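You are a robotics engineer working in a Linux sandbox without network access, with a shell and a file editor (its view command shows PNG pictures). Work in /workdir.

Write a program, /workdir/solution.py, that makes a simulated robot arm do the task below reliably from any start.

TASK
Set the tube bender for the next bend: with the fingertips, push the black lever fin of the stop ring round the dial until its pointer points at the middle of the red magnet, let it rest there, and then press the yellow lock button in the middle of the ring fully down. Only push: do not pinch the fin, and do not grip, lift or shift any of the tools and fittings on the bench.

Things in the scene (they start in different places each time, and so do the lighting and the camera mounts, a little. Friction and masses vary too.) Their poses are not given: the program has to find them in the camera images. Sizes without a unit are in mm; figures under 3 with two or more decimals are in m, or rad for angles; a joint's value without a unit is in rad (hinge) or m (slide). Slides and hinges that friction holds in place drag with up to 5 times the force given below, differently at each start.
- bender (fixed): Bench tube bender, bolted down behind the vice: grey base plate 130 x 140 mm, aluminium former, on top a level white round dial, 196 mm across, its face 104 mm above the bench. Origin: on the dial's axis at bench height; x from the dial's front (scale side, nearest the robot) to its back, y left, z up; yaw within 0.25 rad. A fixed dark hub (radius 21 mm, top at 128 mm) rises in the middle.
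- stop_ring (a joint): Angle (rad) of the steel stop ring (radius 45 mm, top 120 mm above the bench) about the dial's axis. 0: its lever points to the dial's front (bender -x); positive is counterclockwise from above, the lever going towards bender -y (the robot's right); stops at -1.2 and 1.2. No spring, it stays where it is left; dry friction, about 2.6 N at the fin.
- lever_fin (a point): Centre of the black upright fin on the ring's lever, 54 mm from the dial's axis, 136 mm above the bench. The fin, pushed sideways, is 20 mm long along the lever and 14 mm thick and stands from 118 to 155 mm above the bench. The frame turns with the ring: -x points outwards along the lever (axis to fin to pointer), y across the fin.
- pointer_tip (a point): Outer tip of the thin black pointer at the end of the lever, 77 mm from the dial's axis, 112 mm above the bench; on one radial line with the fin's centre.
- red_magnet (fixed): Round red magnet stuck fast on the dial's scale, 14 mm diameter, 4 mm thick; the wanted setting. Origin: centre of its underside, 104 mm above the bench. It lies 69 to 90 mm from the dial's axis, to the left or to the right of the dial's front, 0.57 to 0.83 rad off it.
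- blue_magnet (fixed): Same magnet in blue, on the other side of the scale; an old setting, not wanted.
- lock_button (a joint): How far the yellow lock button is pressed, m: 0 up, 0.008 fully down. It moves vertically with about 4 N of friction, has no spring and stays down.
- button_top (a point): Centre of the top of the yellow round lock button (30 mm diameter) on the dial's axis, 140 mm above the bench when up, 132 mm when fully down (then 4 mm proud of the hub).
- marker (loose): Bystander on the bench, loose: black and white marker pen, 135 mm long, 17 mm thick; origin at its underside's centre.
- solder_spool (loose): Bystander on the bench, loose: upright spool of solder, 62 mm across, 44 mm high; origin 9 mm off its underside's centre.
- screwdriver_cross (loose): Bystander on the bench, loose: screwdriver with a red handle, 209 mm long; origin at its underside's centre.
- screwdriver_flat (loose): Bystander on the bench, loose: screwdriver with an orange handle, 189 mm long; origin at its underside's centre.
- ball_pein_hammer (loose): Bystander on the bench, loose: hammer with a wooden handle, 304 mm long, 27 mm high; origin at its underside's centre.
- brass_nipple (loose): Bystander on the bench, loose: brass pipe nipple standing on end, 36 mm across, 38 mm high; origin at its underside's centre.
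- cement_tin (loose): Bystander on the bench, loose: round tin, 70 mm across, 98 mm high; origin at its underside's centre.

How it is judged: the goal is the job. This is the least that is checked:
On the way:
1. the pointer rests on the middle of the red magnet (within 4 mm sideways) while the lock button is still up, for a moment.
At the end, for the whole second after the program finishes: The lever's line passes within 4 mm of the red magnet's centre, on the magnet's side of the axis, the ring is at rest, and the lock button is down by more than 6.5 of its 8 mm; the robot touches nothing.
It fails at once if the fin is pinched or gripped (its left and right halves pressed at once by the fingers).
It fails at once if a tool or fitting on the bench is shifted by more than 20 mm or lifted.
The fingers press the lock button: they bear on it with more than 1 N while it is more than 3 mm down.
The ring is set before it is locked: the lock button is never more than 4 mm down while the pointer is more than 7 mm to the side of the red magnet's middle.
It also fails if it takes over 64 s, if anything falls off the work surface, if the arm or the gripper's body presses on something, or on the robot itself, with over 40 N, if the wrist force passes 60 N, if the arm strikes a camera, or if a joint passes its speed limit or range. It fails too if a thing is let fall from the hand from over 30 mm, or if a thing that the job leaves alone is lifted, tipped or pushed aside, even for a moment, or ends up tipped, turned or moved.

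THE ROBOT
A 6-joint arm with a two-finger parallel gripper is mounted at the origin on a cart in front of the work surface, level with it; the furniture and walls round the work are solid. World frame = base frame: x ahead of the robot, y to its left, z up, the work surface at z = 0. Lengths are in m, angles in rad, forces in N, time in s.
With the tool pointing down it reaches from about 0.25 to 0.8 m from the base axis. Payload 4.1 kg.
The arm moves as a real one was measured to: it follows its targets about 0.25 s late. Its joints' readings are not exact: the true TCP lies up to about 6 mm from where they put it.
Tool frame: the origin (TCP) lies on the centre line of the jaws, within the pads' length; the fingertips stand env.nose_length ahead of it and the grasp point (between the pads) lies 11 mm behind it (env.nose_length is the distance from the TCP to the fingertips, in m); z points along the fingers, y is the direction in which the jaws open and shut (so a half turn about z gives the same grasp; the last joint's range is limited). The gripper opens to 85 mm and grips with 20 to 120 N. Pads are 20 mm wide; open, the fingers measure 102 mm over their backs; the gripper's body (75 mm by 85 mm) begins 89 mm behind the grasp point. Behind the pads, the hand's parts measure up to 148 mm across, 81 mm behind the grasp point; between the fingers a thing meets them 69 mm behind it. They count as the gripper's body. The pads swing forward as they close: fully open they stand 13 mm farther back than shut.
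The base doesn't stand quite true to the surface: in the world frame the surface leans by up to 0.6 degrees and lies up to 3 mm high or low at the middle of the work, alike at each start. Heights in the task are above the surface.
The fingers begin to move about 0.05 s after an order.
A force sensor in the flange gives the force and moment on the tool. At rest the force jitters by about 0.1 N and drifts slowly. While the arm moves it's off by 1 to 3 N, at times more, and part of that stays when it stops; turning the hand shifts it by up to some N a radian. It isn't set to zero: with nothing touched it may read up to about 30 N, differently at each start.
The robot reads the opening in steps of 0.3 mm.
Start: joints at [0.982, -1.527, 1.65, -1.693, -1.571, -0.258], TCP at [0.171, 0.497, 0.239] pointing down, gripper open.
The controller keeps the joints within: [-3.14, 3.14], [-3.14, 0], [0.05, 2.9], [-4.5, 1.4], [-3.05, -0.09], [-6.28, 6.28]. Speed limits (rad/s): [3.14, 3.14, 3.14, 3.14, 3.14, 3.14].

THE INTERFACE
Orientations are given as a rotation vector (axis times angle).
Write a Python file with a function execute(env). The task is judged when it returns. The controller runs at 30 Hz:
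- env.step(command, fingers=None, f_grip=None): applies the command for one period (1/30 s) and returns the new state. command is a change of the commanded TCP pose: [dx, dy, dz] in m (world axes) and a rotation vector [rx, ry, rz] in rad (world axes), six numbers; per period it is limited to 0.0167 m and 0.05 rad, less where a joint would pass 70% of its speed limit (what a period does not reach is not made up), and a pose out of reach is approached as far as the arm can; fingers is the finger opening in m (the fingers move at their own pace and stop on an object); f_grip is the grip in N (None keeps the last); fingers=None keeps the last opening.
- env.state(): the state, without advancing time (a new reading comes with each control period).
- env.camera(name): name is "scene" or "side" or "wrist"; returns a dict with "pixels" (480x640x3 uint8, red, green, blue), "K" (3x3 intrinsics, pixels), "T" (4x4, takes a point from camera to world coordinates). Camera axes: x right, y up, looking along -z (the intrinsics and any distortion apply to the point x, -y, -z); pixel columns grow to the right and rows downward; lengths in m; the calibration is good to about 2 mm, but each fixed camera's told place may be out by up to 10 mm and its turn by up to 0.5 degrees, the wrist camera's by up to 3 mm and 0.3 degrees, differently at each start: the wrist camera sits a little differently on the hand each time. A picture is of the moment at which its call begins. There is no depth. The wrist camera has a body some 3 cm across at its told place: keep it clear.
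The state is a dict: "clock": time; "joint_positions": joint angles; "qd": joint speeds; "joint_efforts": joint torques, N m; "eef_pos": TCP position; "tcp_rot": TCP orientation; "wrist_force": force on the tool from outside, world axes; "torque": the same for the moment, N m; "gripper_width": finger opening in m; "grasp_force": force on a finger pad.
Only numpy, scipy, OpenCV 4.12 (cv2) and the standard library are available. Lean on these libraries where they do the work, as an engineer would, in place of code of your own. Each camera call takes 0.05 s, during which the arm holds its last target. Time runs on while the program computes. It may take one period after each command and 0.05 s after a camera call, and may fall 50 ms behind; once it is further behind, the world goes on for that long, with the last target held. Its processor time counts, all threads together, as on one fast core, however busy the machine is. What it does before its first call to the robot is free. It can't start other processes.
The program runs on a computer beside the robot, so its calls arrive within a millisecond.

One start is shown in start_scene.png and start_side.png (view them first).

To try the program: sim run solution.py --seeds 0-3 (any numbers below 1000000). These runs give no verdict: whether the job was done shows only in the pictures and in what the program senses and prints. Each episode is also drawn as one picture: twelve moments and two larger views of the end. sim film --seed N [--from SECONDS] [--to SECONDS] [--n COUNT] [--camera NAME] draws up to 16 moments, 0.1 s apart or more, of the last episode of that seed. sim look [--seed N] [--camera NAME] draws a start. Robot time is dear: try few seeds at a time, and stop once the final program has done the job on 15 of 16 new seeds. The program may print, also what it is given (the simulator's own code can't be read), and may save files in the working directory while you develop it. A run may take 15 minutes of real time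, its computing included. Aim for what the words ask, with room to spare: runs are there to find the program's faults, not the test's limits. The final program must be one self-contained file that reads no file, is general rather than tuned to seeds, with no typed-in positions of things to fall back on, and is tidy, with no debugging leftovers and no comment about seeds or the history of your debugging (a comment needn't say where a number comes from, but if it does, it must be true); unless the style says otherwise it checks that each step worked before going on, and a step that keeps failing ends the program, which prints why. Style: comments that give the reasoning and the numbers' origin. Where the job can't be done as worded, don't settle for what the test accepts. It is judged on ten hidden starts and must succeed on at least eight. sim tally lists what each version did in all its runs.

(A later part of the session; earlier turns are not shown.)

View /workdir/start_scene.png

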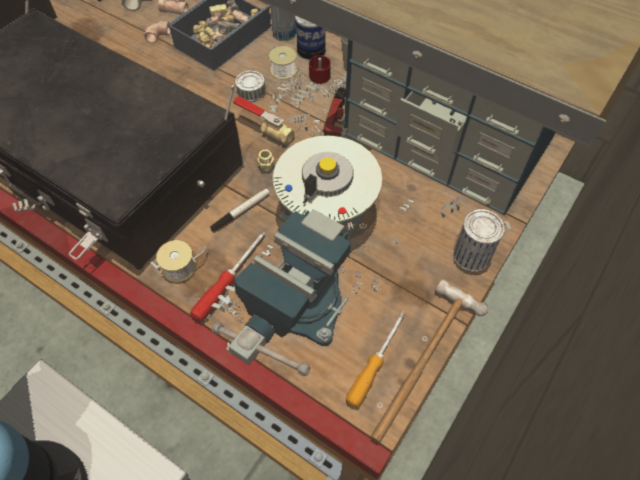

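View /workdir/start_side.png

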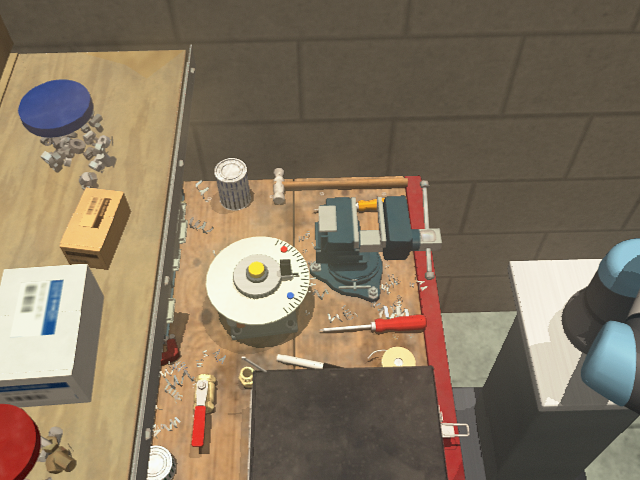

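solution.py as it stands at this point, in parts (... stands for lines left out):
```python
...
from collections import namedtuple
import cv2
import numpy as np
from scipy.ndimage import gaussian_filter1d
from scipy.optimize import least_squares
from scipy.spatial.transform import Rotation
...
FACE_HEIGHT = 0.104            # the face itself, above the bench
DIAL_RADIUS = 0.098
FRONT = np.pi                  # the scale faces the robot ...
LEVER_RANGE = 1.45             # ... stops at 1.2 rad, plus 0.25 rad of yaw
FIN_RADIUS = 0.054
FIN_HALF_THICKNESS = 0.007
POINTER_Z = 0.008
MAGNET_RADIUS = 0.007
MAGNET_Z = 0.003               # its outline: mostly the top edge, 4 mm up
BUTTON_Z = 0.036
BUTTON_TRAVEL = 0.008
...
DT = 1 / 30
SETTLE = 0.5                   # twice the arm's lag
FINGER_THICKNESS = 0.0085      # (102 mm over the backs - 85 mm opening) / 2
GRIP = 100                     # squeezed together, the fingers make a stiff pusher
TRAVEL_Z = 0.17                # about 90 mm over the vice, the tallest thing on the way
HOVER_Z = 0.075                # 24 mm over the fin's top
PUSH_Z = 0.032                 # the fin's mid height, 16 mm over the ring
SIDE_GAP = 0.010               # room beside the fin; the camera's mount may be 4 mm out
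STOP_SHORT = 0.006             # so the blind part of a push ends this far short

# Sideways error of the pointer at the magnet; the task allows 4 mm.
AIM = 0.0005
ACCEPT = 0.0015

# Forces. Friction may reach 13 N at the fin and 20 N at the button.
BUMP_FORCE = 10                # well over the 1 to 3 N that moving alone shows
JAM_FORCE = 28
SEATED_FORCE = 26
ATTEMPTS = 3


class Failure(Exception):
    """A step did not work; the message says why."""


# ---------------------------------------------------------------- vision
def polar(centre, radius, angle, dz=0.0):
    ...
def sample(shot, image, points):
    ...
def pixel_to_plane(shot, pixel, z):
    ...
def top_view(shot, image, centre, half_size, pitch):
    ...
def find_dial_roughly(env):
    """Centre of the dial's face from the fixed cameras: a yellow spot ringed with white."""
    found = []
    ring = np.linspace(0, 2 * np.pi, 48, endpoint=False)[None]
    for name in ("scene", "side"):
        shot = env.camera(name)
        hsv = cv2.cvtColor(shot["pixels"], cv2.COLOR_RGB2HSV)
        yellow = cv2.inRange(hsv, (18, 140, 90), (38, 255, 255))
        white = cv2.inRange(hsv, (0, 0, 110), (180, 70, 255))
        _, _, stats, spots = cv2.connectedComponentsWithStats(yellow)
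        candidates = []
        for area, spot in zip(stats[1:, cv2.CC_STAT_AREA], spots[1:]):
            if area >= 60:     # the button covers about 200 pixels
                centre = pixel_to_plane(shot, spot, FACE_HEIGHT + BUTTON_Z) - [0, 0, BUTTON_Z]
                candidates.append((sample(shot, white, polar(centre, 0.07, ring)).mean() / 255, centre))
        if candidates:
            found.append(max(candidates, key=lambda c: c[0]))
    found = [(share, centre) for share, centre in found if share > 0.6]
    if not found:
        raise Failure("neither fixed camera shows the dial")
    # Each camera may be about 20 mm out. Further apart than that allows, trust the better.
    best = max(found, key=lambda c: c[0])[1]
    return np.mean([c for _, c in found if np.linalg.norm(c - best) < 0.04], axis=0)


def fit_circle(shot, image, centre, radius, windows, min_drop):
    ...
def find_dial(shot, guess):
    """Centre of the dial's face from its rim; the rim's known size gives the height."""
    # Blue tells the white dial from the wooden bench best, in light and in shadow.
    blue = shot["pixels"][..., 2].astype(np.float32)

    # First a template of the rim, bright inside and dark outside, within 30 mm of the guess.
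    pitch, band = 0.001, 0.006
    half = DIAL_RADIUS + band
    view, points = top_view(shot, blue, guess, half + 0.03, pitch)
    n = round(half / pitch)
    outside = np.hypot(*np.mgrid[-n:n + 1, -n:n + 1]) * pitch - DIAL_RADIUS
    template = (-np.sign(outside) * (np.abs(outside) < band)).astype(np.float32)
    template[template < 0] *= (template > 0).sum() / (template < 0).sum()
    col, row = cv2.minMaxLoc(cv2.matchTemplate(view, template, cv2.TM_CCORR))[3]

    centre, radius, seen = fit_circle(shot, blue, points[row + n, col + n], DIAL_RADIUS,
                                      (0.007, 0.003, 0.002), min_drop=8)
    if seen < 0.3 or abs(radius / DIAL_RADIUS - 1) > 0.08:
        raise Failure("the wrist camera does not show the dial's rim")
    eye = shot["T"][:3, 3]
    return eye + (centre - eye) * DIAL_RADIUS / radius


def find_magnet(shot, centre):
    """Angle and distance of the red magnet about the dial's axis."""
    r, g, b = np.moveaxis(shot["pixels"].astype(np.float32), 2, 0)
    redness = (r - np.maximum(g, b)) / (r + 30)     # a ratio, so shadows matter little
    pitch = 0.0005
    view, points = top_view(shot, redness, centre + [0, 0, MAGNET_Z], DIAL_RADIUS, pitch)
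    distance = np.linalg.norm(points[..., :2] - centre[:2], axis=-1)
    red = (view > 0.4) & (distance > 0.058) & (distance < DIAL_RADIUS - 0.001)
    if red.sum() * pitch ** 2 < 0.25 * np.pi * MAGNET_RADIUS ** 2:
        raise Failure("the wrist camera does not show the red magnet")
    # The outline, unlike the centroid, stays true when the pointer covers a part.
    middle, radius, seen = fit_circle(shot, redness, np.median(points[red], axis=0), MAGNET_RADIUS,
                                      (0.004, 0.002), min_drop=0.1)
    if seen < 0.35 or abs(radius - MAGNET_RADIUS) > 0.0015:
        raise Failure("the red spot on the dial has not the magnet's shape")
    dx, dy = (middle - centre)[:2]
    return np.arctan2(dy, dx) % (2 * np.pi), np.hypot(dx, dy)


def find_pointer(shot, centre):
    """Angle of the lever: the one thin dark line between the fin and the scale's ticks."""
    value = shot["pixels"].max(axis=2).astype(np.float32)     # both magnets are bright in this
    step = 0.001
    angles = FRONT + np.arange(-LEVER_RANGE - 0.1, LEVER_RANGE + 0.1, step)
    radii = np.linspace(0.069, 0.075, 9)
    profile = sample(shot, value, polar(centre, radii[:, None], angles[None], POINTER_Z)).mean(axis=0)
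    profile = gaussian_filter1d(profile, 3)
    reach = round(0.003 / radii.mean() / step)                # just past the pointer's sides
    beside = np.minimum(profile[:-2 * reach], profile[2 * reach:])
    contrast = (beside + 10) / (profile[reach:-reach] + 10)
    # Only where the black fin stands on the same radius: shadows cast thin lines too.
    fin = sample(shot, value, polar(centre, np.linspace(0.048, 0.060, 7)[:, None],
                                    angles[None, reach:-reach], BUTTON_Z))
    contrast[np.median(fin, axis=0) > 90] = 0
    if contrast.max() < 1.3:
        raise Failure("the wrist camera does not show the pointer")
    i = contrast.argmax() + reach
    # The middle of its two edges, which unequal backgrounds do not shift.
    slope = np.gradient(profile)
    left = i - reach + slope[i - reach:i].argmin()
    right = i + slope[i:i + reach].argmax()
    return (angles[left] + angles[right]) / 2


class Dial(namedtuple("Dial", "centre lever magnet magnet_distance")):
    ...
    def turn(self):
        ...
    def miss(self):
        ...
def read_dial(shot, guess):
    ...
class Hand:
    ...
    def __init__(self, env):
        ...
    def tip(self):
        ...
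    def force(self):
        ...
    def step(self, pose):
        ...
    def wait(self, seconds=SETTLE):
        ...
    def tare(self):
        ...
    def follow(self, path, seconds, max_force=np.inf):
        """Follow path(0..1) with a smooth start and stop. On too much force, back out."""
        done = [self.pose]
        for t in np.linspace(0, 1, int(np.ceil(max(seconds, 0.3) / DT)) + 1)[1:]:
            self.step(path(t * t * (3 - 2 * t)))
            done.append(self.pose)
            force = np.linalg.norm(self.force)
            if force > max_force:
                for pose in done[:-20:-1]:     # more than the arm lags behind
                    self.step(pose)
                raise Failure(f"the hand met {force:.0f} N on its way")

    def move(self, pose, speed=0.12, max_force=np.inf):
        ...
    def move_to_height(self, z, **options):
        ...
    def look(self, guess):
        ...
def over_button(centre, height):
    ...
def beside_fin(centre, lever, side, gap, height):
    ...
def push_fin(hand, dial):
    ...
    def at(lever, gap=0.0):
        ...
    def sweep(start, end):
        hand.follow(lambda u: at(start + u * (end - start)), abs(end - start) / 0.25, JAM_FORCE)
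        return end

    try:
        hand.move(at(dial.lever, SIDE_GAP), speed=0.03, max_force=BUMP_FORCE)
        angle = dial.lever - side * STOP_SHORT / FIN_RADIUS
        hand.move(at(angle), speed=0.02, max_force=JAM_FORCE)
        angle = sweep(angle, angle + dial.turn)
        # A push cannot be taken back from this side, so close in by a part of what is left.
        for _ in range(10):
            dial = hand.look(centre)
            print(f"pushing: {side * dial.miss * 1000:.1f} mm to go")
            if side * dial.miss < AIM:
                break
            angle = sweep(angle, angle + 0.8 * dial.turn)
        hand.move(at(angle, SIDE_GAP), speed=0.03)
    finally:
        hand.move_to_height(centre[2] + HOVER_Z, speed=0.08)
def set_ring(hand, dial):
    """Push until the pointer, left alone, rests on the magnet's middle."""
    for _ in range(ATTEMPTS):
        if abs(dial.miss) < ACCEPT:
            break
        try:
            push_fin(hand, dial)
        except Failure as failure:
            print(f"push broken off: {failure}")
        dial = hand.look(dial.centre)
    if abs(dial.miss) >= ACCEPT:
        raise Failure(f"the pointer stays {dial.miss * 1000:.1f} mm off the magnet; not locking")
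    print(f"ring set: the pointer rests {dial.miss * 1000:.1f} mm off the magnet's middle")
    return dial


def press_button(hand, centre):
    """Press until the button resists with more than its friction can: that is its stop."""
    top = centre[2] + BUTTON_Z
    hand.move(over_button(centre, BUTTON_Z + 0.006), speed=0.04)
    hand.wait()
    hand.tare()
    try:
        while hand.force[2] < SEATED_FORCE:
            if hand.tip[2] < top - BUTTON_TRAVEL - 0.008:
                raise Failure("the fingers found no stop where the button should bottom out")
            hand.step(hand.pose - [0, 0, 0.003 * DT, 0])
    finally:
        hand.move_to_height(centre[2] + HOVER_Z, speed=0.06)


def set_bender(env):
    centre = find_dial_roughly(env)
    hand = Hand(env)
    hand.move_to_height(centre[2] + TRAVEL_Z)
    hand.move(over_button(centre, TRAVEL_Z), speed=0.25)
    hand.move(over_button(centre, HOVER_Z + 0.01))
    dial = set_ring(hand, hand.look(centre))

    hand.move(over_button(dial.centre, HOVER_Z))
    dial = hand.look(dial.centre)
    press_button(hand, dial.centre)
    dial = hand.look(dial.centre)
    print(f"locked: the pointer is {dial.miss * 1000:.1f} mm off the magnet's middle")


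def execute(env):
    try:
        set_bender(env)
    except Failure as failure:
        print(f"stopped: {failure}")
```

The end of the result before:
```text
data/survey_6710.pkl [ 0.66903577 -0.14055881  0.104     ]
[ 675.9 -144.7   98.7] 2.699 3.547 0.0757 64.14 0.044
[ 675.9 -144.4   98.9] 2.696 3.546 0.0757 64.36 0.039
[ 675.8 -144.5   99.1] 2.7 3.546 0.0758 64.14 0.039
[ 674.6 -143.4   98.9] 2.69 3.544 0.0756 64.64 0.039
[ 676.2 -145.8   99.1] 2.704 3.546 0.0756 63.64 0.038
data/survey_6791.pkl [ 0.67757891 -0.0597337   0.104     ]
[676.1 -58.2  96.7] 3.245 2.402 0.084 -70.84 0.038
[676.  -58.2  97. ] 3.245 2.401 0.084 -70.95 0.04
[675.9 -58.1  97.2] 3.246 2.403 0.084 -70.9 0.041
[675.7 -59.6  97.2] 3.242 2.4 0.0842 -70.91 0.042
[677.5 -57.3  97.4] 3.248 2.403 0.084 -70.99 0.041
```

```bash
cd /workdir; cat > rec.txt <<'E'

_exec=execute
def execute(env):
    import pickle,time
    class W:
        nose_length=env.nose_length
        def __init__(s): s.F=[];s.C=[]
        def state(s): return env.state()
        def step(s,c,**k):
            r=env.step(c,**k);s.F.append((np.array(c),r));return r
        def camera(s,n):
            c=env.camera(n);s.C.append((n,env.state()['clock'],c));return c
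    w=W()
    try:_exec(w)
    finally:
        name='data/run_%d.pkl'%(time.time()*100);print(name)
        pickle.dump((w.F,w.C),open(name,'wb'))
E
cat > plot.py <<'E'
import pickle,sys,numpy as np,cv2
F,C=pickle.load(open(sys.argv[1],'rb'))
t=np.array([s['clock'] for c,s in F]);f=np.array([s['wrist_force'] for c,s in F]);p=np.array([s['eef_pos'] for c,s in F])
cmd=p[0]+np.cumsum([c[:3] for c,s in F],0)
f=f-f[np.searchsorted(t,C[2][1])-1]
a,b,k=map(float,sys.argv[2:5])
for i in range(0,len(t),int(k)):
    if a<=t[i]<=b: print('%.2f'%t[i],(p[i]*1e3).round(2),((cmd[i]-p[i])*1e3).round(2),f[i].round(1),F[i][1]['gripper_width'])
W=[c['pixels'][90:350,180:500] for n,_,c in C if n=='wrist']
while len(W)%4:W.append(W[0]*0)
cv2.imwrite('w.png',cv2.resize(np.vstack([np.hstack(W[i:i+4]) for i in range(0,len(W),4)])[:,:,::-1],None,fx=1.5,fy=1.5,interpolation=cv2.INTER_CUBIC))
E
cat solution.py rec.txt > dev.py; sim run dev.py --seeds 0; python3 plot.py $(ls data/run*|tail -1) 6 64 5
```

View /workdir/w.png

```text
seed 0: ran (26.87 s, 0.21 s of it while the program computed)
  peaks (forces smoothed over 0.04 s; joint_speed as a share of its limit): {'wrist_N': 31.42, 'joint_speed': 0.52}
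  printed:
    pushing: 11.4 mm to go
    pushing: 1.9 mm to go
    pushing: 0.3 mm to go
    ring set: the pointer rests 0.0 mm off the magnet's middle
    locked: the pointer is 0.0 mm off the magnet's middle
    data/run_179921409174.pkl
seed 0 drawn, picture: /workdir/pics/film_4_0.png
1 run
6.08 [638.64 -99.47 182.44] [-0.81  0.99 -0.42] [ 0.4  3.1 -0.6] 0.0
6.30 [637.97 -98.65 182.1 ] [-0.14  0.14 -0.07] [ 0.6  2.4 -0.4] 0.0
6.47 [637.88 -98.62 182.05] [ 0.16 -0.58  0.11] [ 0.7  2.5 -0.1] 0.0
6.63 [637.98 -98.98 182.13] [ 0.13 -0.46  0.09] [ 0.6  2.7 -0. ] 0.0
6.80 [638.07 -99.29 182.17] [ 0.04 -0.15 -0.53] [ 0.5  2.9 -0. ] 0.0
6.97 [638.11 -99.4  181.69] [-0.   -0.04 -3.22] [ 0.   2.7 -0. ] 0.0
7.13 [638.13 -99.43 179.4 ] [-0.02 -0.01 -6.23] [-0.2  3.   0.5] 0.0
7.30 [638.15 -99.45 175.08] [-0.03  0.01 -8.57] [ 0.7  2.  -0.1] 0.0
7.47 [638.12 -99.43 169.13] [-0.01 -0.01 -9.88] [ 0.8  2.  -0.2] 0.0
7.63 [638.15 -99.46 162.35] [ -0.04   0.02 -10.21] [ 0.6  2.8 -0. ] 0.0
7.80 [638.14 -99.45 155.34] [-0.03  0.01 -9.4 ] [0.9 3.1 0.1] 0.0
7.97 [638.16 -99.46 148.94] [-0.05  0.02 -7.54] [0.2 2.1 0.2] 0.0
8.13 [638.11 -99.44 143.79] [-0.    0.   -4.51] [0.6 2.5 0. ] 0.0
8.30 [638.1  -99.48 140.75] [ 0.06 -1.87 -1.54] [0.3 2.3 0.6] 0.0
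8.47 [ 638.14 -100.81  139.65] [ 0.09 -3.22 -0.43] [0.2 2.4 0.4] 0.0
8.63 [ 638.19 -102.84  139.32] [-0.2  -1.41 -0.11] [ 0.4  2.3 -0.5] 0.0
8.80 [ 638.02 -103.86  139.23] [-0.74 -1.06 -0.02] [0.8 3.  0. ] 0.0
8.97 [ 637.5  -104.62  139.22] [-1.3  -1.37 -0.  ] [0.1 2.4 0.4] 0.0
9.13 [ 636.6  -105.57  139.21] [-1.78 -1.87  0.  ] [0.1 2.7 0.2] 0.0
9.30 [ 635.37 -106.87  139.21] [-2.15 -2.39  0.01] [0.6 2.5 0.4] 0.0
9.47 [ 633.89 -108.53  139.21] [-2.4 -2.9  0. ] [ 0.7  1.9 -0.1] 0.0
9.63 [ 632.57 -109.97  139.23] [-2.86 -3.95 -0.01] [ 6.6  8.8 -1.7] -0.0
9.80 [ 631.08 -111.63  139.2 ] [-3.12 -5.05  0.01] [ 6.9 10.6 -1.1] -0.0
9.97 [ 629.24 -114.14  139.18] [-2.94 -5.53  0.04] [ 4.2 10.5 -0.9] -0.0
10.13 [ 627.45 -116.94  139.16] [-2.65 -5.89  0.05] [ 4.7 12.2 -0.3] -0.0
10.30 [ 625.77 -119.94  139.13] [-2.28 -6.13  0.09] [ 2.4 11.3  1.2] -0.0
10.47 [ 624.27 -123.1   139.12] [-1.86 -6.24  0.1 ] [ 1.1 12.8  1.3] -0.0
10.63 [ 622.97 -126.32  139.08] [-1.41 -6.21  0.13] [-0.6 10.8  2.5] -0.0
10.80 [ 621.9  -129.54  139.07] [-0.97 -6.04  0.14] [-3.  11.   2.9] -0.0
10.97 [ 621.07 -132.66  139.05] [-0.57 -5.72  0.16] [-3.3 11.2  2.5] -0.0
11.13 [ 620.47 -135.6   139.04] [-0.23 -5.27  0.17] [-5.1  9.7  3.2] -0.0
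11.30 [ 620.07 -138.26  139.03] [ 0.05 -4.7   0.19] [-6.2  9.6  3.5] -0.0
11.47 [ 619.82 -140.56  139.02] [ 0.25 -4.03  0.2 ] [-6.1  9.3  2.7] -0.0
11.63 [ 619.69 -142.41  139.02] [ 0.37 -3.25  0.2 ] [-6.4  8.9  4.5] -0.0
11.80 [ 619.64 -143.75  139.01] [ 0.43 -2.38  0.2 ] [-5.4  8.9  3.8] -0.0
11.97 [ 619.62 -144.5   139.01] [ 0.45 -1.64  0.2 ] [-5.4  8.8  3.3] -0.0
12.13 [ 619.61 -144.76  139.  ] [ 0.45 -1.38  0.21] [-5.7  8.4  3.1] -0.0
12.30 [ 619.61 -144.84  139.01] [ 0.46 -1.3   0.21] [-5.9  8.7  3.1] -0.0
12.52 [ 619.61 -144.88  139.01] [ 0.49 -2.44  0.21] [-5.5  8.7  3.1] -0.0
12.68 [ 619.62 -145.79  139.01] [ 0.68 -4.73  0.21] [-6.5  8.2  3.4] -0.0
12.85 [ 619.71 -148.15  139.  ] [ 0.85 -4.64  0.22] [-7.2  7.8  4.3] -0.0
13.02 [ 619.87 -150.42  138.99] [ 0.69 -2.46  0.23] [-6.3  6.6  3.9] -0.0
13.18 [ 619.97 -151.37  138.99] [ 0.6  -1.52  0.23] [-6.9  7.3  4.2] -0.0
13.35 [ 619.99 -151.64  138.99] [ 0.57 -1.24  0.23] [-7.2  6.6  4.2] -0.0
13.57 [ 620.   -151.74  138.99] [ 0.62 -1.6   0.23] [-7.8  6.8  4. ] -0.0
13.73 [ 620.04 -152.08  138.98] [ 0.68 -1.91  0.23] [-6.9  6.7  4. ] -0.0
13.90 [ 620.11 -152.58  138.99] [ 0.61 -1.41  0.23] [-7.5  7.   4.3] -0.0
14.07 [ 620.14 -152.79  138.98] [ 0.58 -1.2   0.23] [-7.6  7.2  4.1] -0.0
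14.23 [ 620.15 -152.85  138.99] [ 0.57 -1.13  0.23] [-7.6  7.   4.3] -0.0
14.51 [ 620.11 -152.67  139.  ] [-1.2   2.61  0.22] [-6.2  5.9  3.6] -0.0
14.68 [ 619.41 -151.1   139.19] [-2.79  5.98  0.02] [ 1.1 -2.  -0.3] -0.0
14.84 [ 617.66 -147.35  139.35] [-1.13  2.44  5.89] [ 0.9 -2.5 -0.3] 0.0
15.01 [ 616.8  -145.6   143.86] [-0.27  0.69 18.75] [ 0.5 -2.4 -0.6] 0.0
15.18 [ 616.69 -145.13  156.55] [-0.16  0.22 22.12] [ 0.8 -2.3  0.2] 0.0
15.34 [ 616.76 -145.05  171.13] [-0.23  0.14 11.09] [ 0.6 -2.4 -0.6] 0.0
15.51 [ 616.67 -144.98  178.87] [-0.14  0.07  3.35] [ 0.5 -2.6 -0.1] 0.0
15.68 [ 616.57 -144.93  181.29] [-0.05  0.02  0.92] [ 2.  -2.5 -0.3] 0.0
15.89 [ 616.55 -144.92  182.05] [1.79 0.05 0.16] [ 1.5 -2.1 -0.4] 0.0
16.06 [ 618.66 -144.87  182.22] [15.89  0.39 -0.07] [ 1.  -2.3 -0.2] 0.0
16.23 [ 629.88 -144.69  182.36] [27.3   0.75 -0.28] [ 0.6 -1.9  0.3] 0.0
16.39 [ 648.36 -144.38  182.42] [25.02  0.82 -0.38] [-0.4 -2.1  0. ] 0.0
16.56 [ 664.78 -143.94  182.19] [10.42  0.43 -0.16] [ 0.3 -0.7 -0.1] 0.0
16.73 [ 672.1  -143.65  182.03] [3.1  0.13 0.  ] [-0.   0.4 -0.6] 0.0
16.89 [ 674.35 -143.54  182.01] [0.85 0.03 0.03] [ 0.7 -0.6  0. ] 0.0
17.11 [ 675.06 -143.52  182.02] [ 0.17 -0.03 -1.3 ] [ 0.2 -0.3  0.6] 0.0
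17.27 [ 675.21 -143.57  180.89] [ 0.11 -0.17 -6.81] [ 0.5 -0.6  0.2] 0.0
17.44 [ 675.32 -143.73  176.11] [  0.16  -0.27 -11.53] [-0.2 -1.3 -0.1] 0.0
17.61 [ 675.48 -143.92  168.24] [  0.14  -0.33 -12.83] [-0.4  0.7 -0.7] 0.0
17.77 [ 675.6  -144.15  159.54] [ 0.12 -0.26 -9.84] [-0.2  0.7 -0. ] 0.0
17.94 [ 675.67 -144.32  153.  ] [ 0.06 -0.1  -3.89] [0.5 0.1 0.4] 0.0
18.11 [ 675.69 -144.38  150.21] [ 0.03 -0.04 -1.11] [0.7 0.1 0.6] 0.0
18.27 [ 675.71 -144.41  149.4 ] [ 0.01 -0.01 -0.29] [ 0.4 -0.1  0.2] 0.0
18.44 [ 675.72 -144.41  149.18] [ 0.   -0.01 -0.07] [ 0.7 -0.3  0.3] 0.0
18.61 [ 675.72 -144.41  149.1 ] [ 0.   -0.01 -0.39] [ 0.3 -0.6  0.6] 0.0
18.77 [ 675.72 -144.42  148.84] [-0.    0.   -0.63] [ 0.3 -0.3  0.2] 0.0
18.94 [ 675.73 -144.41  148.4 ] [-0.   -0.01 -0.69] [ 0.8 -0.8  0.4] 0.0
19.11 [ 675.72 -144.41  147.92] [ 0.   -0.01 -0.72] [ 0.9 -0.7  0.5] 0.0
19.27 [ 675.72 -144.41  147.42] [ 0.   -0.01 -0.71] [ 0.6 -0.2  0.2] 0.0
19.44 [ 675.73 -144.41  146.93] [-0.   -0.   -0.72] [ 0.4 -0.2 -0.1] 0.0
19.61 [ 675.73 -144.41  146.42] [-0.   -0.01 -0.71] [0.9 0.3 0.1] 0.0
19.77 [ 675.73 -144.41  145.93] [-0.   -0.01 -0.72] [0.5 0.1 0.5] 0.0
19.94 [ 675.73 -144.41  145.42] [-0.   -0.01 -0.71] [0.5 0.2 0.5] 0.0
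20.11 [ 675.72 -144.41  144.92] [ 0.   -0.01 -0.71] [0.8 0.1 0.7] 0.0
20.27 [ 675.73 -144.41  144.44] [-0.   -0.   -0.73] [ 0.5 -0.   0.4] 0.0
20.44 [ 675.72 -144.41  143.93] [ 0.   -0.01 -0.72] [0.9 0.1 0.4] 0.0
20.61 [ 675.79 -144.43  143.81] [-0.07  0.01 -1.1 ] [-1.2  0.7  5.8] 0.0
20.77 [ 675.84 -144.46  143.73] [-0.12  0.04 -1.53] [-3.1  1.2 10. ] 0.0
20.94 [ 675.86 -144.47  143.46] [-0.13  0.05 -1.75] [-3.8  1.2 10.8] 0.0
21.11 [ 675.86 -144.47  142.96] [-0.14  0.05 -1.76] [-3.8  1.3 11.2] 0.0
21.27 [ 675.86 -144.46  142.46] [-0.13  0.04 -1.75] [-3.9  1.8 11.4] 0.0
21.44 [ 675.86 -144.46  141.96] [-0.14  0.04 -1.75] [-4.1  2.  11.5] 0.0
21.61 [ 675.86 -144.45  141.45] [-0.13  0.03 -1.75] [-4.1  2.  10.7] 0.0
21.77 [ 675.86 -144.45  140.96] [-0.13  0.03 -1.75] [-3.8  2.1 10.7] 0.0
21.94 [ 675.86 -144.45  140.45] [-0.14  0.04 -1.75] [-3.9  2.2 11.2] 0.0
22.11 [ 675.86 -144.45  139.95] [-0.13  0.03 -1.75] [-4.   1.9 10.9] 0.0
22.27 [ 675.86 -144.45  139.45] [-0.13  0.03 -1.74] [-4.4  2.  10.8] 0.0
22.44 [ 675.86 -144.45  138.95] [-0.13  0.03 -1.75] [-4.   2.3 10.9] 0.0
22.61 [ 675.86 -144.45  138.45] [-0.14  0.03 -1.75] [-4.5  2.  11. ] 0.0
22.77 [ 675.86 -144.44  137.95] [-0.13  0.02 -1.74] [-3.9  1.8 10.5] 0.0
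22.94 [ 675.86 -144.44  137.45] [-0.14  0.02 -1.74] [-3.9  2.3 11. ] 0.0
23.11 [ 675.86 -144.44  136.95] [-0.13  0.02 -1.74] [-4.1  1.5 11.1] 0.0
23.27 [ 675.86 -144.44  136.44] [-0.13  0.02 -1.73] [-4.4  2.  10.7] 0.0
23.44 [ 675.86 -144.44  135.94] [-0.13  0.02 -1.74] [-4.4  2.1 10.8] 0.0
23.61 [ 675.9  -144.45  135.65] [-0.17  0.03 -1.94] [-5.6  2.2 14.5] 0.0
23.77 [ 675.95 -144.47  135.55] [-0.22  0.05 -2.34] [-7.5  2.7 19.1] 0.0
23.94 [ 676.   -144.5   135.46] [-0.28  0.08 -2.76] [-9.   3.4 23.3] 0.0
24.11 [ 676.06 -144.52  135.38] [-0.33  0.11 -3.17] [-11.    3.9  27.4] 0.0
24.27 [ 676.05 -144.52  135.39] [-0.33  0.1   2.  ] [-10.7   3.6  25.5] 0.0
24.44 [ 675.69 -144.37  136.65] [ 0.04 -0.04 13.13] [-0.2 -0.8 -0. ] 0.0
24.61 [ 675.73 -144.43  145.53] [-0.000e+00  1.000e-02  1.901e+01] [0.8 0.5 0.2] 0.0
24.77 [ 675.83 -144.46  158.44] [-0.1   0.04 18.47] [-0.3  0.4 -0.1] 0.0
24.94 [ 675.87 -144.48  170.89] [-0.15  0.06 11.21] [ 0.4  0.3 -0.4] 0.0
25.11 [ 675.84 -144.46  178.48] [-0.12  0.05  3.63] [ 0.3  0.1 -0.7] 0.0
25.27 [ 675.77 -144.43  181.09] [-0.05  0.01  1.01] [-0.  -0.1 -0.2] 0.0
25.44 [ 675.74 -144.42  181.84] [-0.02  0.    0.27] [ 0.2  0.1 -0.4] 0.0
```

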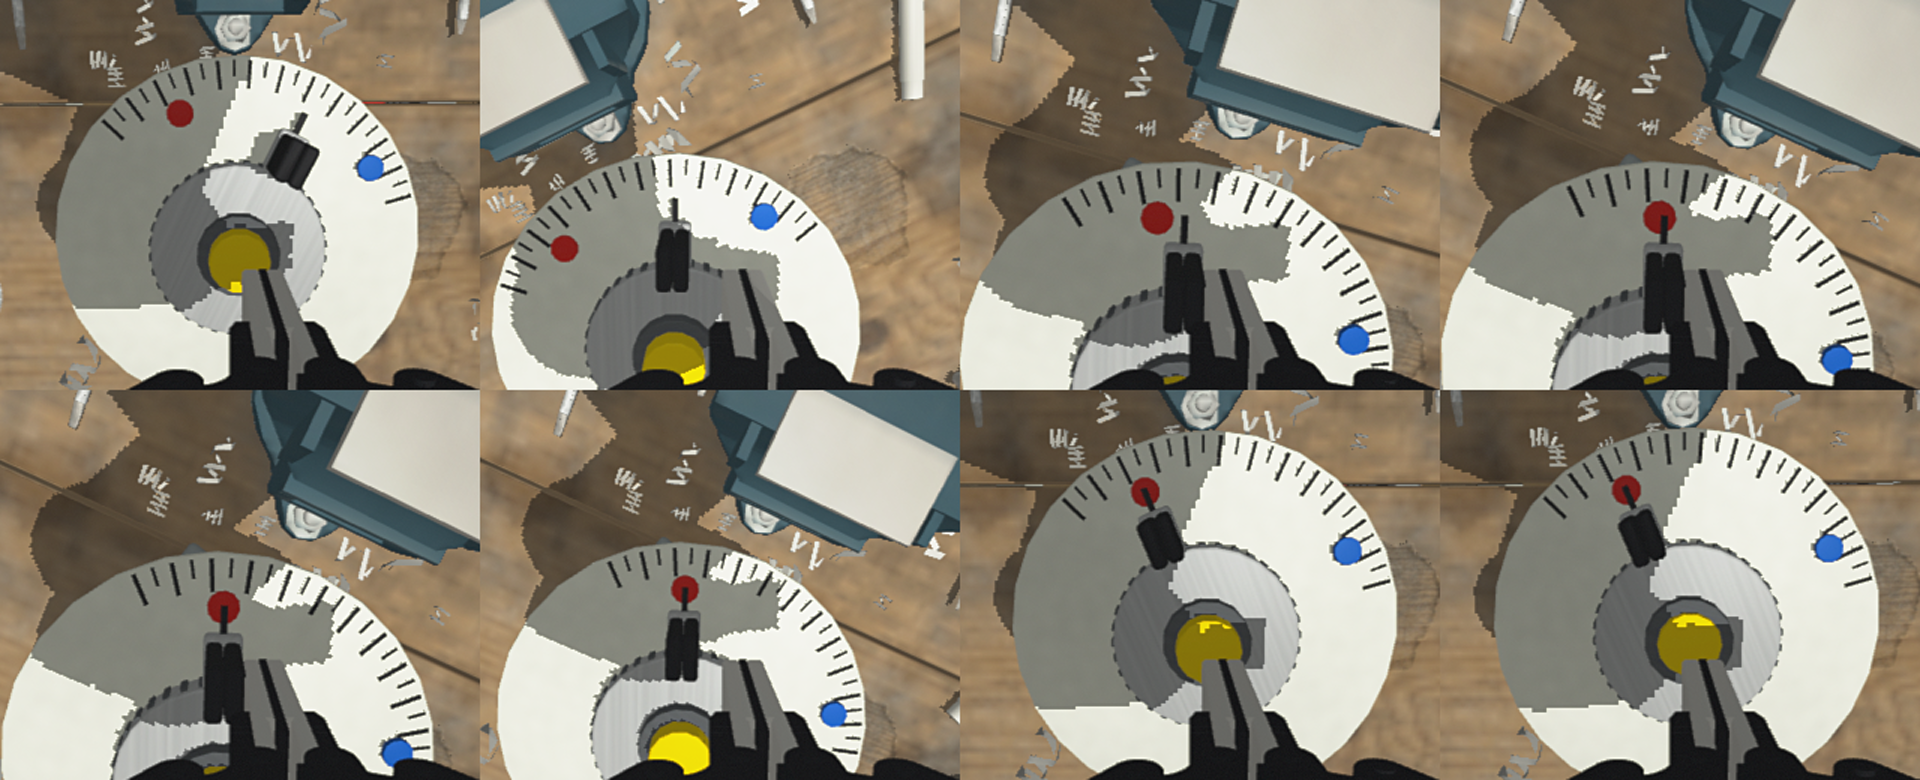

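```bash
cd /workdir; python3 - <<'E'
s=open('solution.py').read()
def rep(a,b):
    global s
    assert s.count(a)==1,a
    s=s.replace(a,b)
rep('''SEATED_FORCE = 26
ATTEMPTS = 3
''','''TOUCH_FORCE = 2.5              # under the button's least friction, 4 N
PRESS_FORCES = (26, 32, 38)    # one per attempt: over its most friction, well under the wrist's 60 N
PRESS_SPEED = 0.003            # at a hard stop the force then rises by about 1 N a period

ATTEMPTS = 3
''')
rep('''        hand.move(at(angle, SIDE_GAP), speed=0.03)
    finally:
''','''    finally:
        # Let go sideways first, so that rising does not drag the fin.
        hand.move(beside_fin(centre, hand.pose[3], side, SIDE_GAP, hand.pose[2] - centre[2]), speed=0.03)
''')
rep('''        hand.move(at(angle), speed=0.02, max_force=JAM_FORCE)
''','''        hand.move(at(angle), speed=0.02, max_force=JAM_FORCE)
''')
rep('''            print(f"push broken off: {failure}")
        dial = hand.look(dial.centre)
''','''            print(f"push broken off: {failure}")
        hand.move(over_button(dial.centre, HOVER_Z))
        dial = hand.look(dial.centre)
''')
i=s.index('def press_button');j=s.index('def execute')
s=s[:i]+'''def press_button(hand, centre):
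    """Press the button to its stop, and check that it gave way by its full travel."""
    lowest = centre[2] + BUTTON_Z - BUTTON_TRAVEL - 0.008     # allows for the error in height
    first_touch = None
    try:
        for press_force in PRESS_FORCES:
            hand.move(over_button(centre, BUTTON_Z + 0.007), speed=0.04, max_force=press_force)
            hand.wait()
            hand.tare()
            while hand.force[2] < press_force:
                if hand.tip[2] < lowest:
                    raise Failure("the fingers found no stop where the button should bottom out")
                hand.step(hand.pose - [0, 0, PRESS_SPEED * DT, 0])
                if first_touch is None and hand.force[2] > TOUCH_FORCE:
                    first_touch = hand.tip[2]
            travel = first_touch - hand.tip[2]
            print(f"pressing: the button gave {travel * 1000:.1f} mm at up to {press_force} N")
            if travel > BUTTON_TRAVEL - 0.0005:
                return
            hand.move_to_height(centre[2] + BUTTON_Z + 0.007, speed=0.04)
            hand.wait()
        raise Failure("the button does not go fully down")
    finally:
        hand.move_to_height(centre[2] + HOVER_Z, speed=0.06)


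def set_bender(env):
    centre = find_dial_roughly(env)
    hand = Hand(env)
    hand.move_to_height(centre[2] + TRAVEL_Z)
    hand.move(over_button(centre, TRAVEL_Z), speed=0.25)
    hand.move(over_button(centre, HOVER_Z + 0.01))     # extra room while the height is only nominal
    dial = set_ring(hand, hand.look(centre))
    press_button(hand, dial.centre)
    dial = hand.look(dial.centre)
    if abs(dial.miss) > TOLERANCE:
        raise Failure(f"locked, but the pointer has moved {dial.miss * 1000:.1f} mm off the magnet")
    print(f"done: locked with the pointer {dial.miss * 1000:.1f} mm off the magnet's middle")


'''+s[j:]
rep('''# Sideways error of the pointer at the magnet; the task allows 4 mm.
AIM = 0.0005
ACCEPT = 0.0015
''','''# Sideways error of the pointer at the magnet.
AIM = 0.0005                   # under one pixel; a push ends here
ACCEPT = 0.0015                # good enough to lock
TOLERANCE = 0.004              # what the task allows
''')
rep('''        """Follow path''','''        """Follow path''')
open('solution.py','w').write(s)
E
cat solution.py rec.txt > dev.py; sim run dev.py --seeds 2,3,5,6
cat > sheet.py <<'E'
import pickle,sys,numpy as np,cv2
rows=[]
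for f in sys.argv[1:]:
    F,C=pickle.load(open(f,'rb'))
    W=[c['pixels'][90:350,180:500] for n,_,c in C if n=='wrist']
    rows.append(np.hstack([W[0],W[1],W[-3],W[-1]]))
cv2.imwrite('w.png',cv2.resize(np.vstack(rows)[:,:,::-1],None,fx=1.5,fy=1.5,interpolation=cv2.INTER_CUBIC))
E
python3 sheet.py $(ls data/run*|tail -4)
```

View /workdir/w.png

```text
seed 2: ran (24.93 s, 0.22 s of it while the program computed)
  peaks (forces smoothed over 0.04 s; joint_speed as a share of its limit): {'wrist_N': 31.53, 'joint_speed': 0.52}
  printed:
    pushing: 10.9 mm to go
    pushing: 2.0 mm to go
    pushing: 0.1 mm to go
    ring set: the pointer rests -0.0 mm off the magnet's middle
    pressing: the button gave 8.5 mm at up to 26 N
    done: locked with the pointer -0.0 mm off the magnet's middle
    data/run_179921416427.pkl
seed 3: ran (26.72 s, 0.14 s of it while the program computed)
  peaks (forces smoothed over 0.04 s; joint_speed as a share of its limit): {'wrist_N': 30.44, 'joint_speed': 0.52}
  printed:
    pushing: 11.2 mm to go
    pushing: 2.3 mm to go
    pushing: 0.3 mm to go
    ring set: the pointer rests 0.3 mm off the magnet's middle
    pressing: the button gave 8.4 mm at up to 26 N
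    done: locked with the pointer 0.6 mm off the magnet's middle
    data/run_179921416437.pkl
seed 5: ran (26.84 s, 0.14 s of it while the program computed)
  peaks (forces smoothed over 0.04 s; joint_speed as a share of its limit): {'wrist_N': 30.83, 'joint_speed': 0.52}
  printed:
    pushing: 12.8 mm to go
    pushing: 2.9 mm to go
    pushing: 0.6 mm to go
    pushing: 0.1 mm to go
    ring set: the pointer rests -0.0 mm off the magnet's middle
    pressing: the button gave 8.5 mm at up to 26 N
    done: locked with the pointer 0.0 mm off the magnet's middle
    data/run_179921416536.pkl
seed 6: ran (28.01 s, 0.12 s of it while the program computed)
  peaks (forces smoothed over 0.04 s; joint_speed as a share of its limit): {'wrist_N': 31.05, 'joint_speed': 0.52}
  printed:
    pushing: 9.9 mm to go
    pushing: 2.1 mm to go
    pushing: 0.3 mm to go
    ring set: the pointer rests -0.2 mm off the magnet's middle
    pressing: the button gave 8.4 mm at up to 26 N
    done: locked with the pointer -0.2 mm off the magnet's middle
    data/run_179921416581.pkl
seed 2 drawn, picture: /workdir/pics/film_8_2.png
seed 3 drawn, picture: /workdir/pics/film_8_3.png
seed 5 drawn, picture: /workdir/pics/film_8_5.png
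seed 6 drawn, picture: /workdir/pics/film_8_6.png
4 run
```

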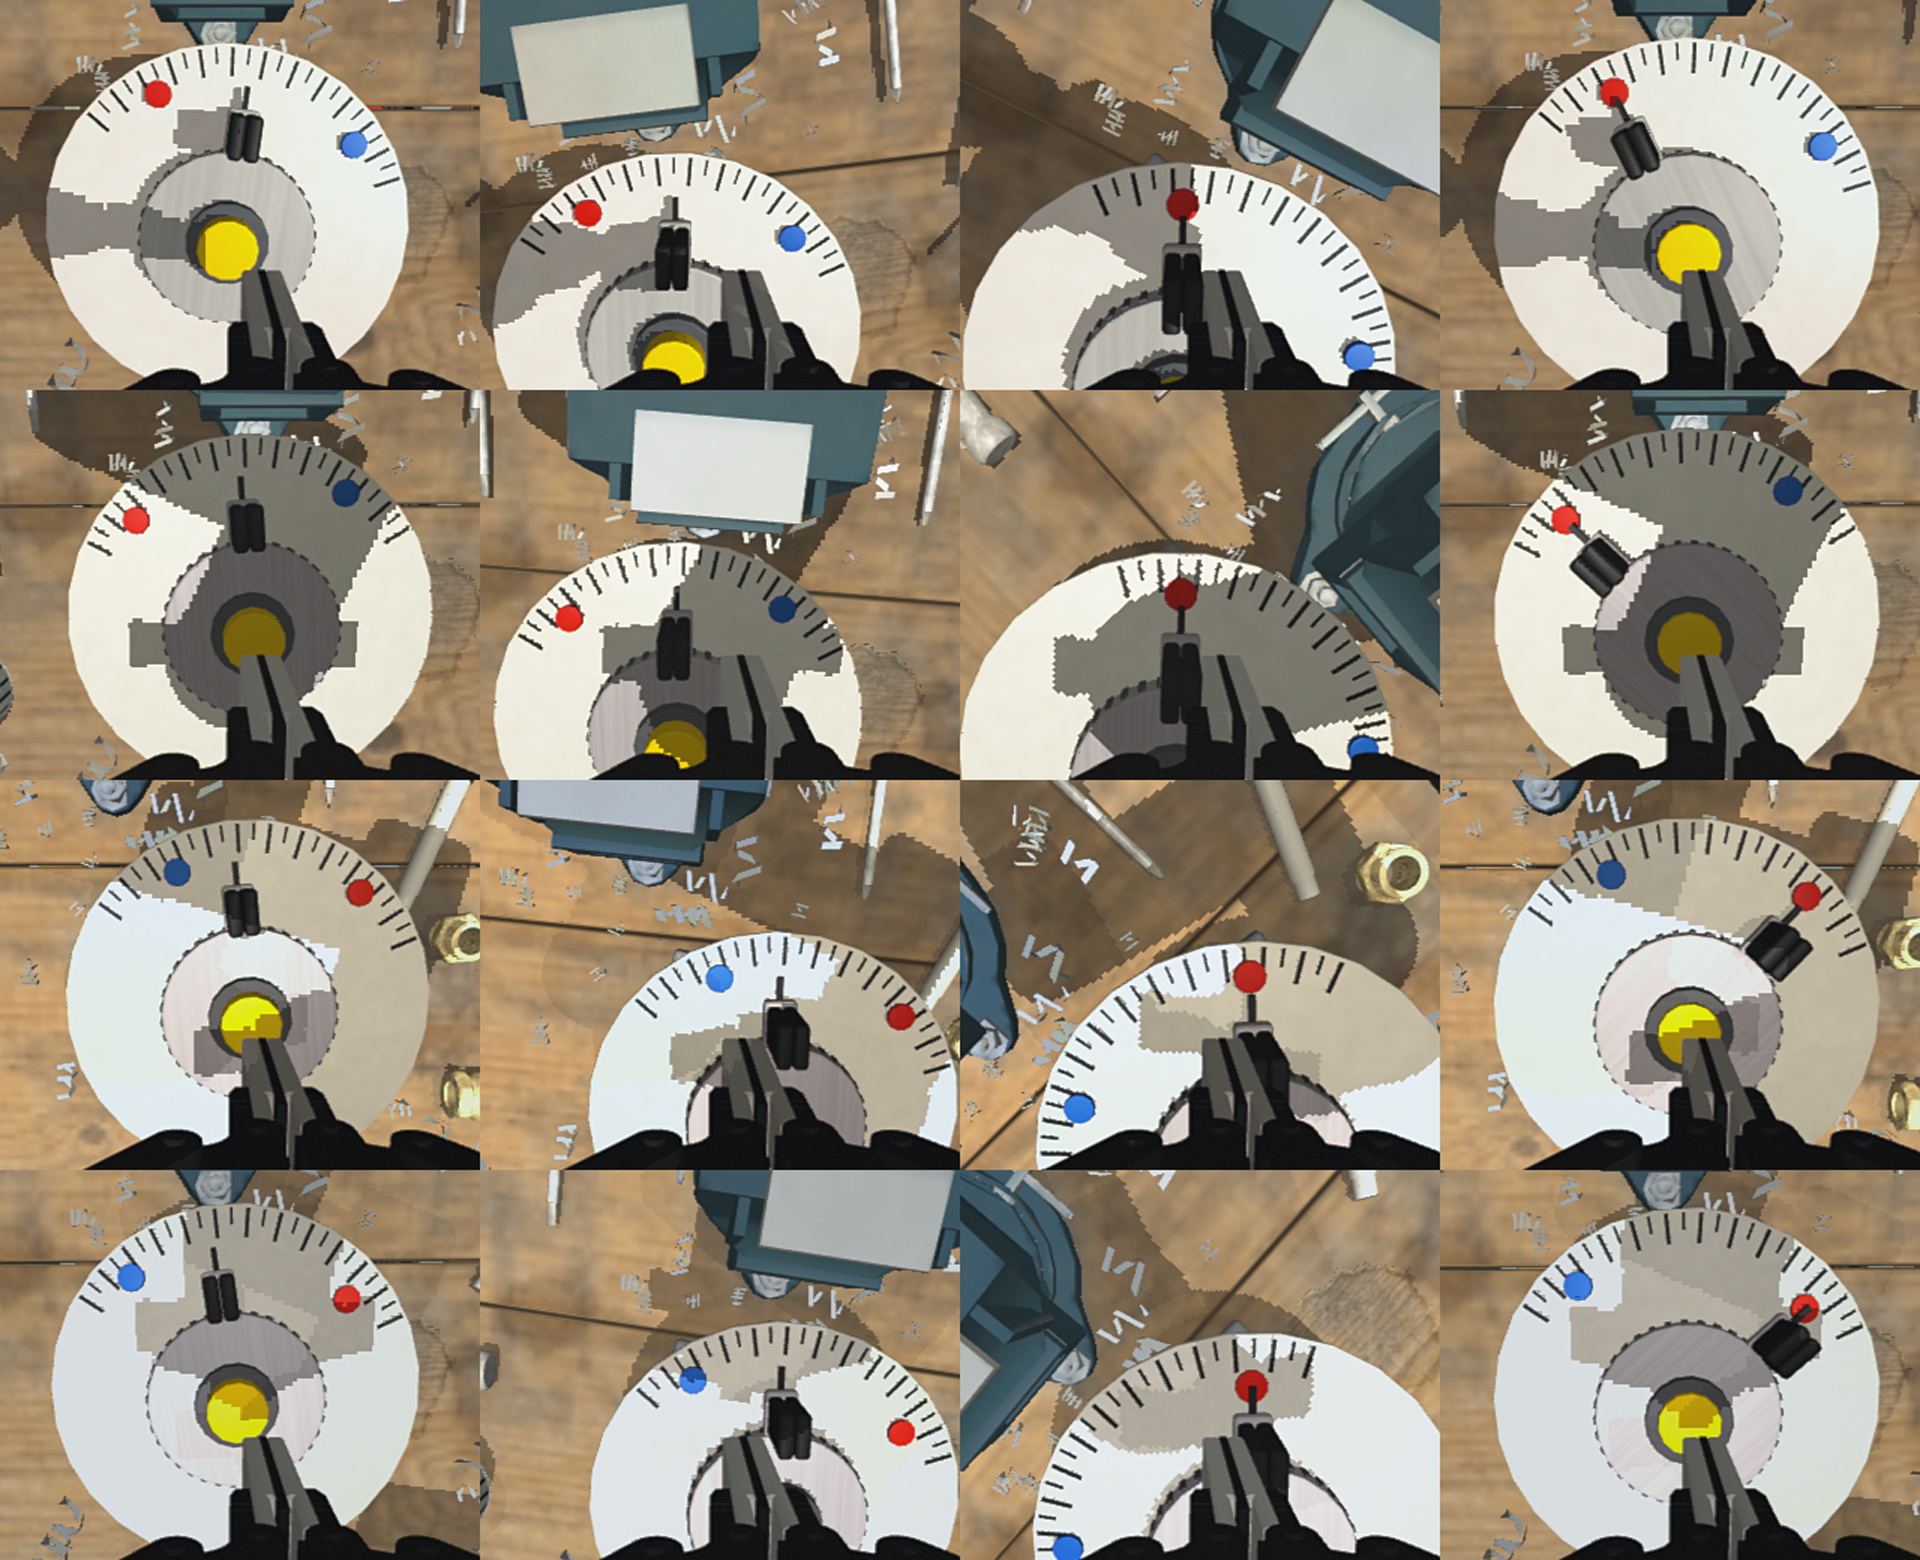

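```bash
cd /workdir; cat > marg.py <<'E'
import pickle,glob,sys,numpy as np,cv2
src=open('solution.py').read()
src=src.replace("    if seen < 0.3 or","    M['rim']=seen\n    if seen < 0.3 or").replace("    if seen < 0.35 or","    M['mag']=seen;M['mr']=radius*1e3\n    if seen < 0.35 or")
src=src.replace("    i = contrast.argmax() + reach\n","    i = contrast.argmax() + reach\n    M['con']=contrast.max();M['fin']=np.median(fin,axis=0)[i-reach];c2=contrast.copy();c2[max(0,i-reach-40):i-reach+40]=0;M['2nd']=c2.max()\n")
src=src.replace("    found = [(share","    print('  share',[round(f[0],2) for f in found])\n    found = [(share")
S={'M':{}};exec(src,S);M=S['M']
rng=np.random.default_rng(0)
for f in sys.argv[1:]:
    F,C=pickle.load(open(f,'rb'))
    class E:
        def camera(s,n): return [c for m,_,c in C if m==n][0]
    print(f);g=S['find_dial_roughly'](E());rows=[];dev=[]
    for n,t,c in C[2:]:
        D=S['read_dial'](c,g);rows.append(dict(M))
        for gain,noise in((.55,2),(1.3,3),(1,5)):
            c2=dict(c,pixels=(cv2.GaussianBlur(c['pixels'],(0,0),.7)*gain+rng.normal(0,noise,(480,640,3))).clip(0,255).astype(np.uint8))
            try: dev.append(abs(S['read_dial'](c2,g).miss-D.miss)*1e3)
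            except S['Failure'] as e: print('   ',gain,e)
    print('  ',D.centre.round(3),'rough err',((g-D.centre)*1e3).round(),'rm',round(D.magnet_distance,3),{k:(round(float(min(r[k] for r in rows)),2),round(float(max(r[k] for r in rows)),2)) for k in M},'stress',round(max(dev),2))
    t=np.array([s['clock'] for c,s in F]);fo=np.array([s['wrist_force'] for c,s in F]);z=np.array([s['eef_pos'][2] for c,s in F])
    i=np.searchsorted(t,C[3][1])+12;j=np.searchsorted(t,C[-2][1]);df=np.linalg.norm(fo[i:j]-fo[i],axis=1)
    k=j+z[j:].argmin();fz=fo[:,2]-fo[-1,2]
    print('   descent %.1f push %.1f button plateau %.1f, bottom vs camera %.1f mm'%(df[:45].max(),df.max(),fz[k-50:k-30].mean(),(z[k]-.008-D.centre[2]-.028)*1e3))
E
python3 marg.py data/run*
```

View /workdir/pics/film_8_6.png

```text
data/run_179921409174.pkl
  share [np.float64(0.98), np.float64(0.96)]
   [ 0.676 -0.145  0.099] rough err [-6.  4.  5.] rm 0.076 {'rim': (0.54, 0.77), 'con': (2.73, 4.15), 'fin': (25.44, 51.93), '2nd': (1.0, 1.13), 'mag': (0.94, 1.0), 'mr': (6.74, 6.96)} stress 1.1
   descent 1.3 push 10.8 button plateau 11.3, bottom vs camera 0.3 mm
data/run_179921416427.pkl
  share [np.float64(0.96), np.float64(0.96)]
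   [ 0.667 -0.139  0.098] rough err [-0.  9.  6.] rm 0.081 {'rim': (0.55, 0.81), 'con': (2.8, 4.98), 'fin': (20.33, 31.06), '2nd': (1.0, 1.31), 'mag': (0.93, 1.0), 'mr': (6.67, 6.8)} stress 0.12
   descent 1.4 push 6.5 button plateau 3.2, bottom vs camera 1.4 mm
data/run_179921416437.pkl
  share [np.float64(0.96), np.float64(0.95)]
   [ 0.66  -0.15   0.099] rough err [-1. -3.  5.] rm 0.081 {'rim': (0.44, 0.72), 'con': (2.82, 3.67), 'fin': (25.62, 70.65), '2nd': (1.0, 1.14), 'mag': (0.92, 1.0), 'mr': (6.79, 6.84)} stress 0.22
   descent 1.7 push 6.5 button plateau 12.2, bottom vs camera -0.2 mm
data/run_179921416536.pkl
  share [np.float64(0.97), np.float64(0.97)]
   [ 0.676 -0.058  0.097] rough err [ 2. -2.  7.] rm 0.084 {'rim': (0.52, 0.74), 'con': (3.56, 4.06), 'fin': (21.53, 72.25), '2nd': (1.0, 1.16), 'mag': (0.94, 1.0), 'mr': (6.74, 6.85)} stress 0.38
   descent 1.4 push 12.4 button plateau 9.5, bottom vs camera 2.4 mm
data/run_179921416581.pkl
  share [np.float64(0.97), np.float64(0.92)]
   [ 0.672 -0.132  0.1  ] rough err [4. 5. 4.] rm 0.076 {'rim': (0.56, 0.78), 'con': (2.9, 4.63), 'fin': (30.78, 62.38), '2nd': (1.02, 1.22), 'mag': (0.93, 1.0), 'mr': (6.79, 6.91)} stress 0.39
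   descent 1.7 push 13.7 button plateau 12.1, bottom vs camera -1.1 mm
```

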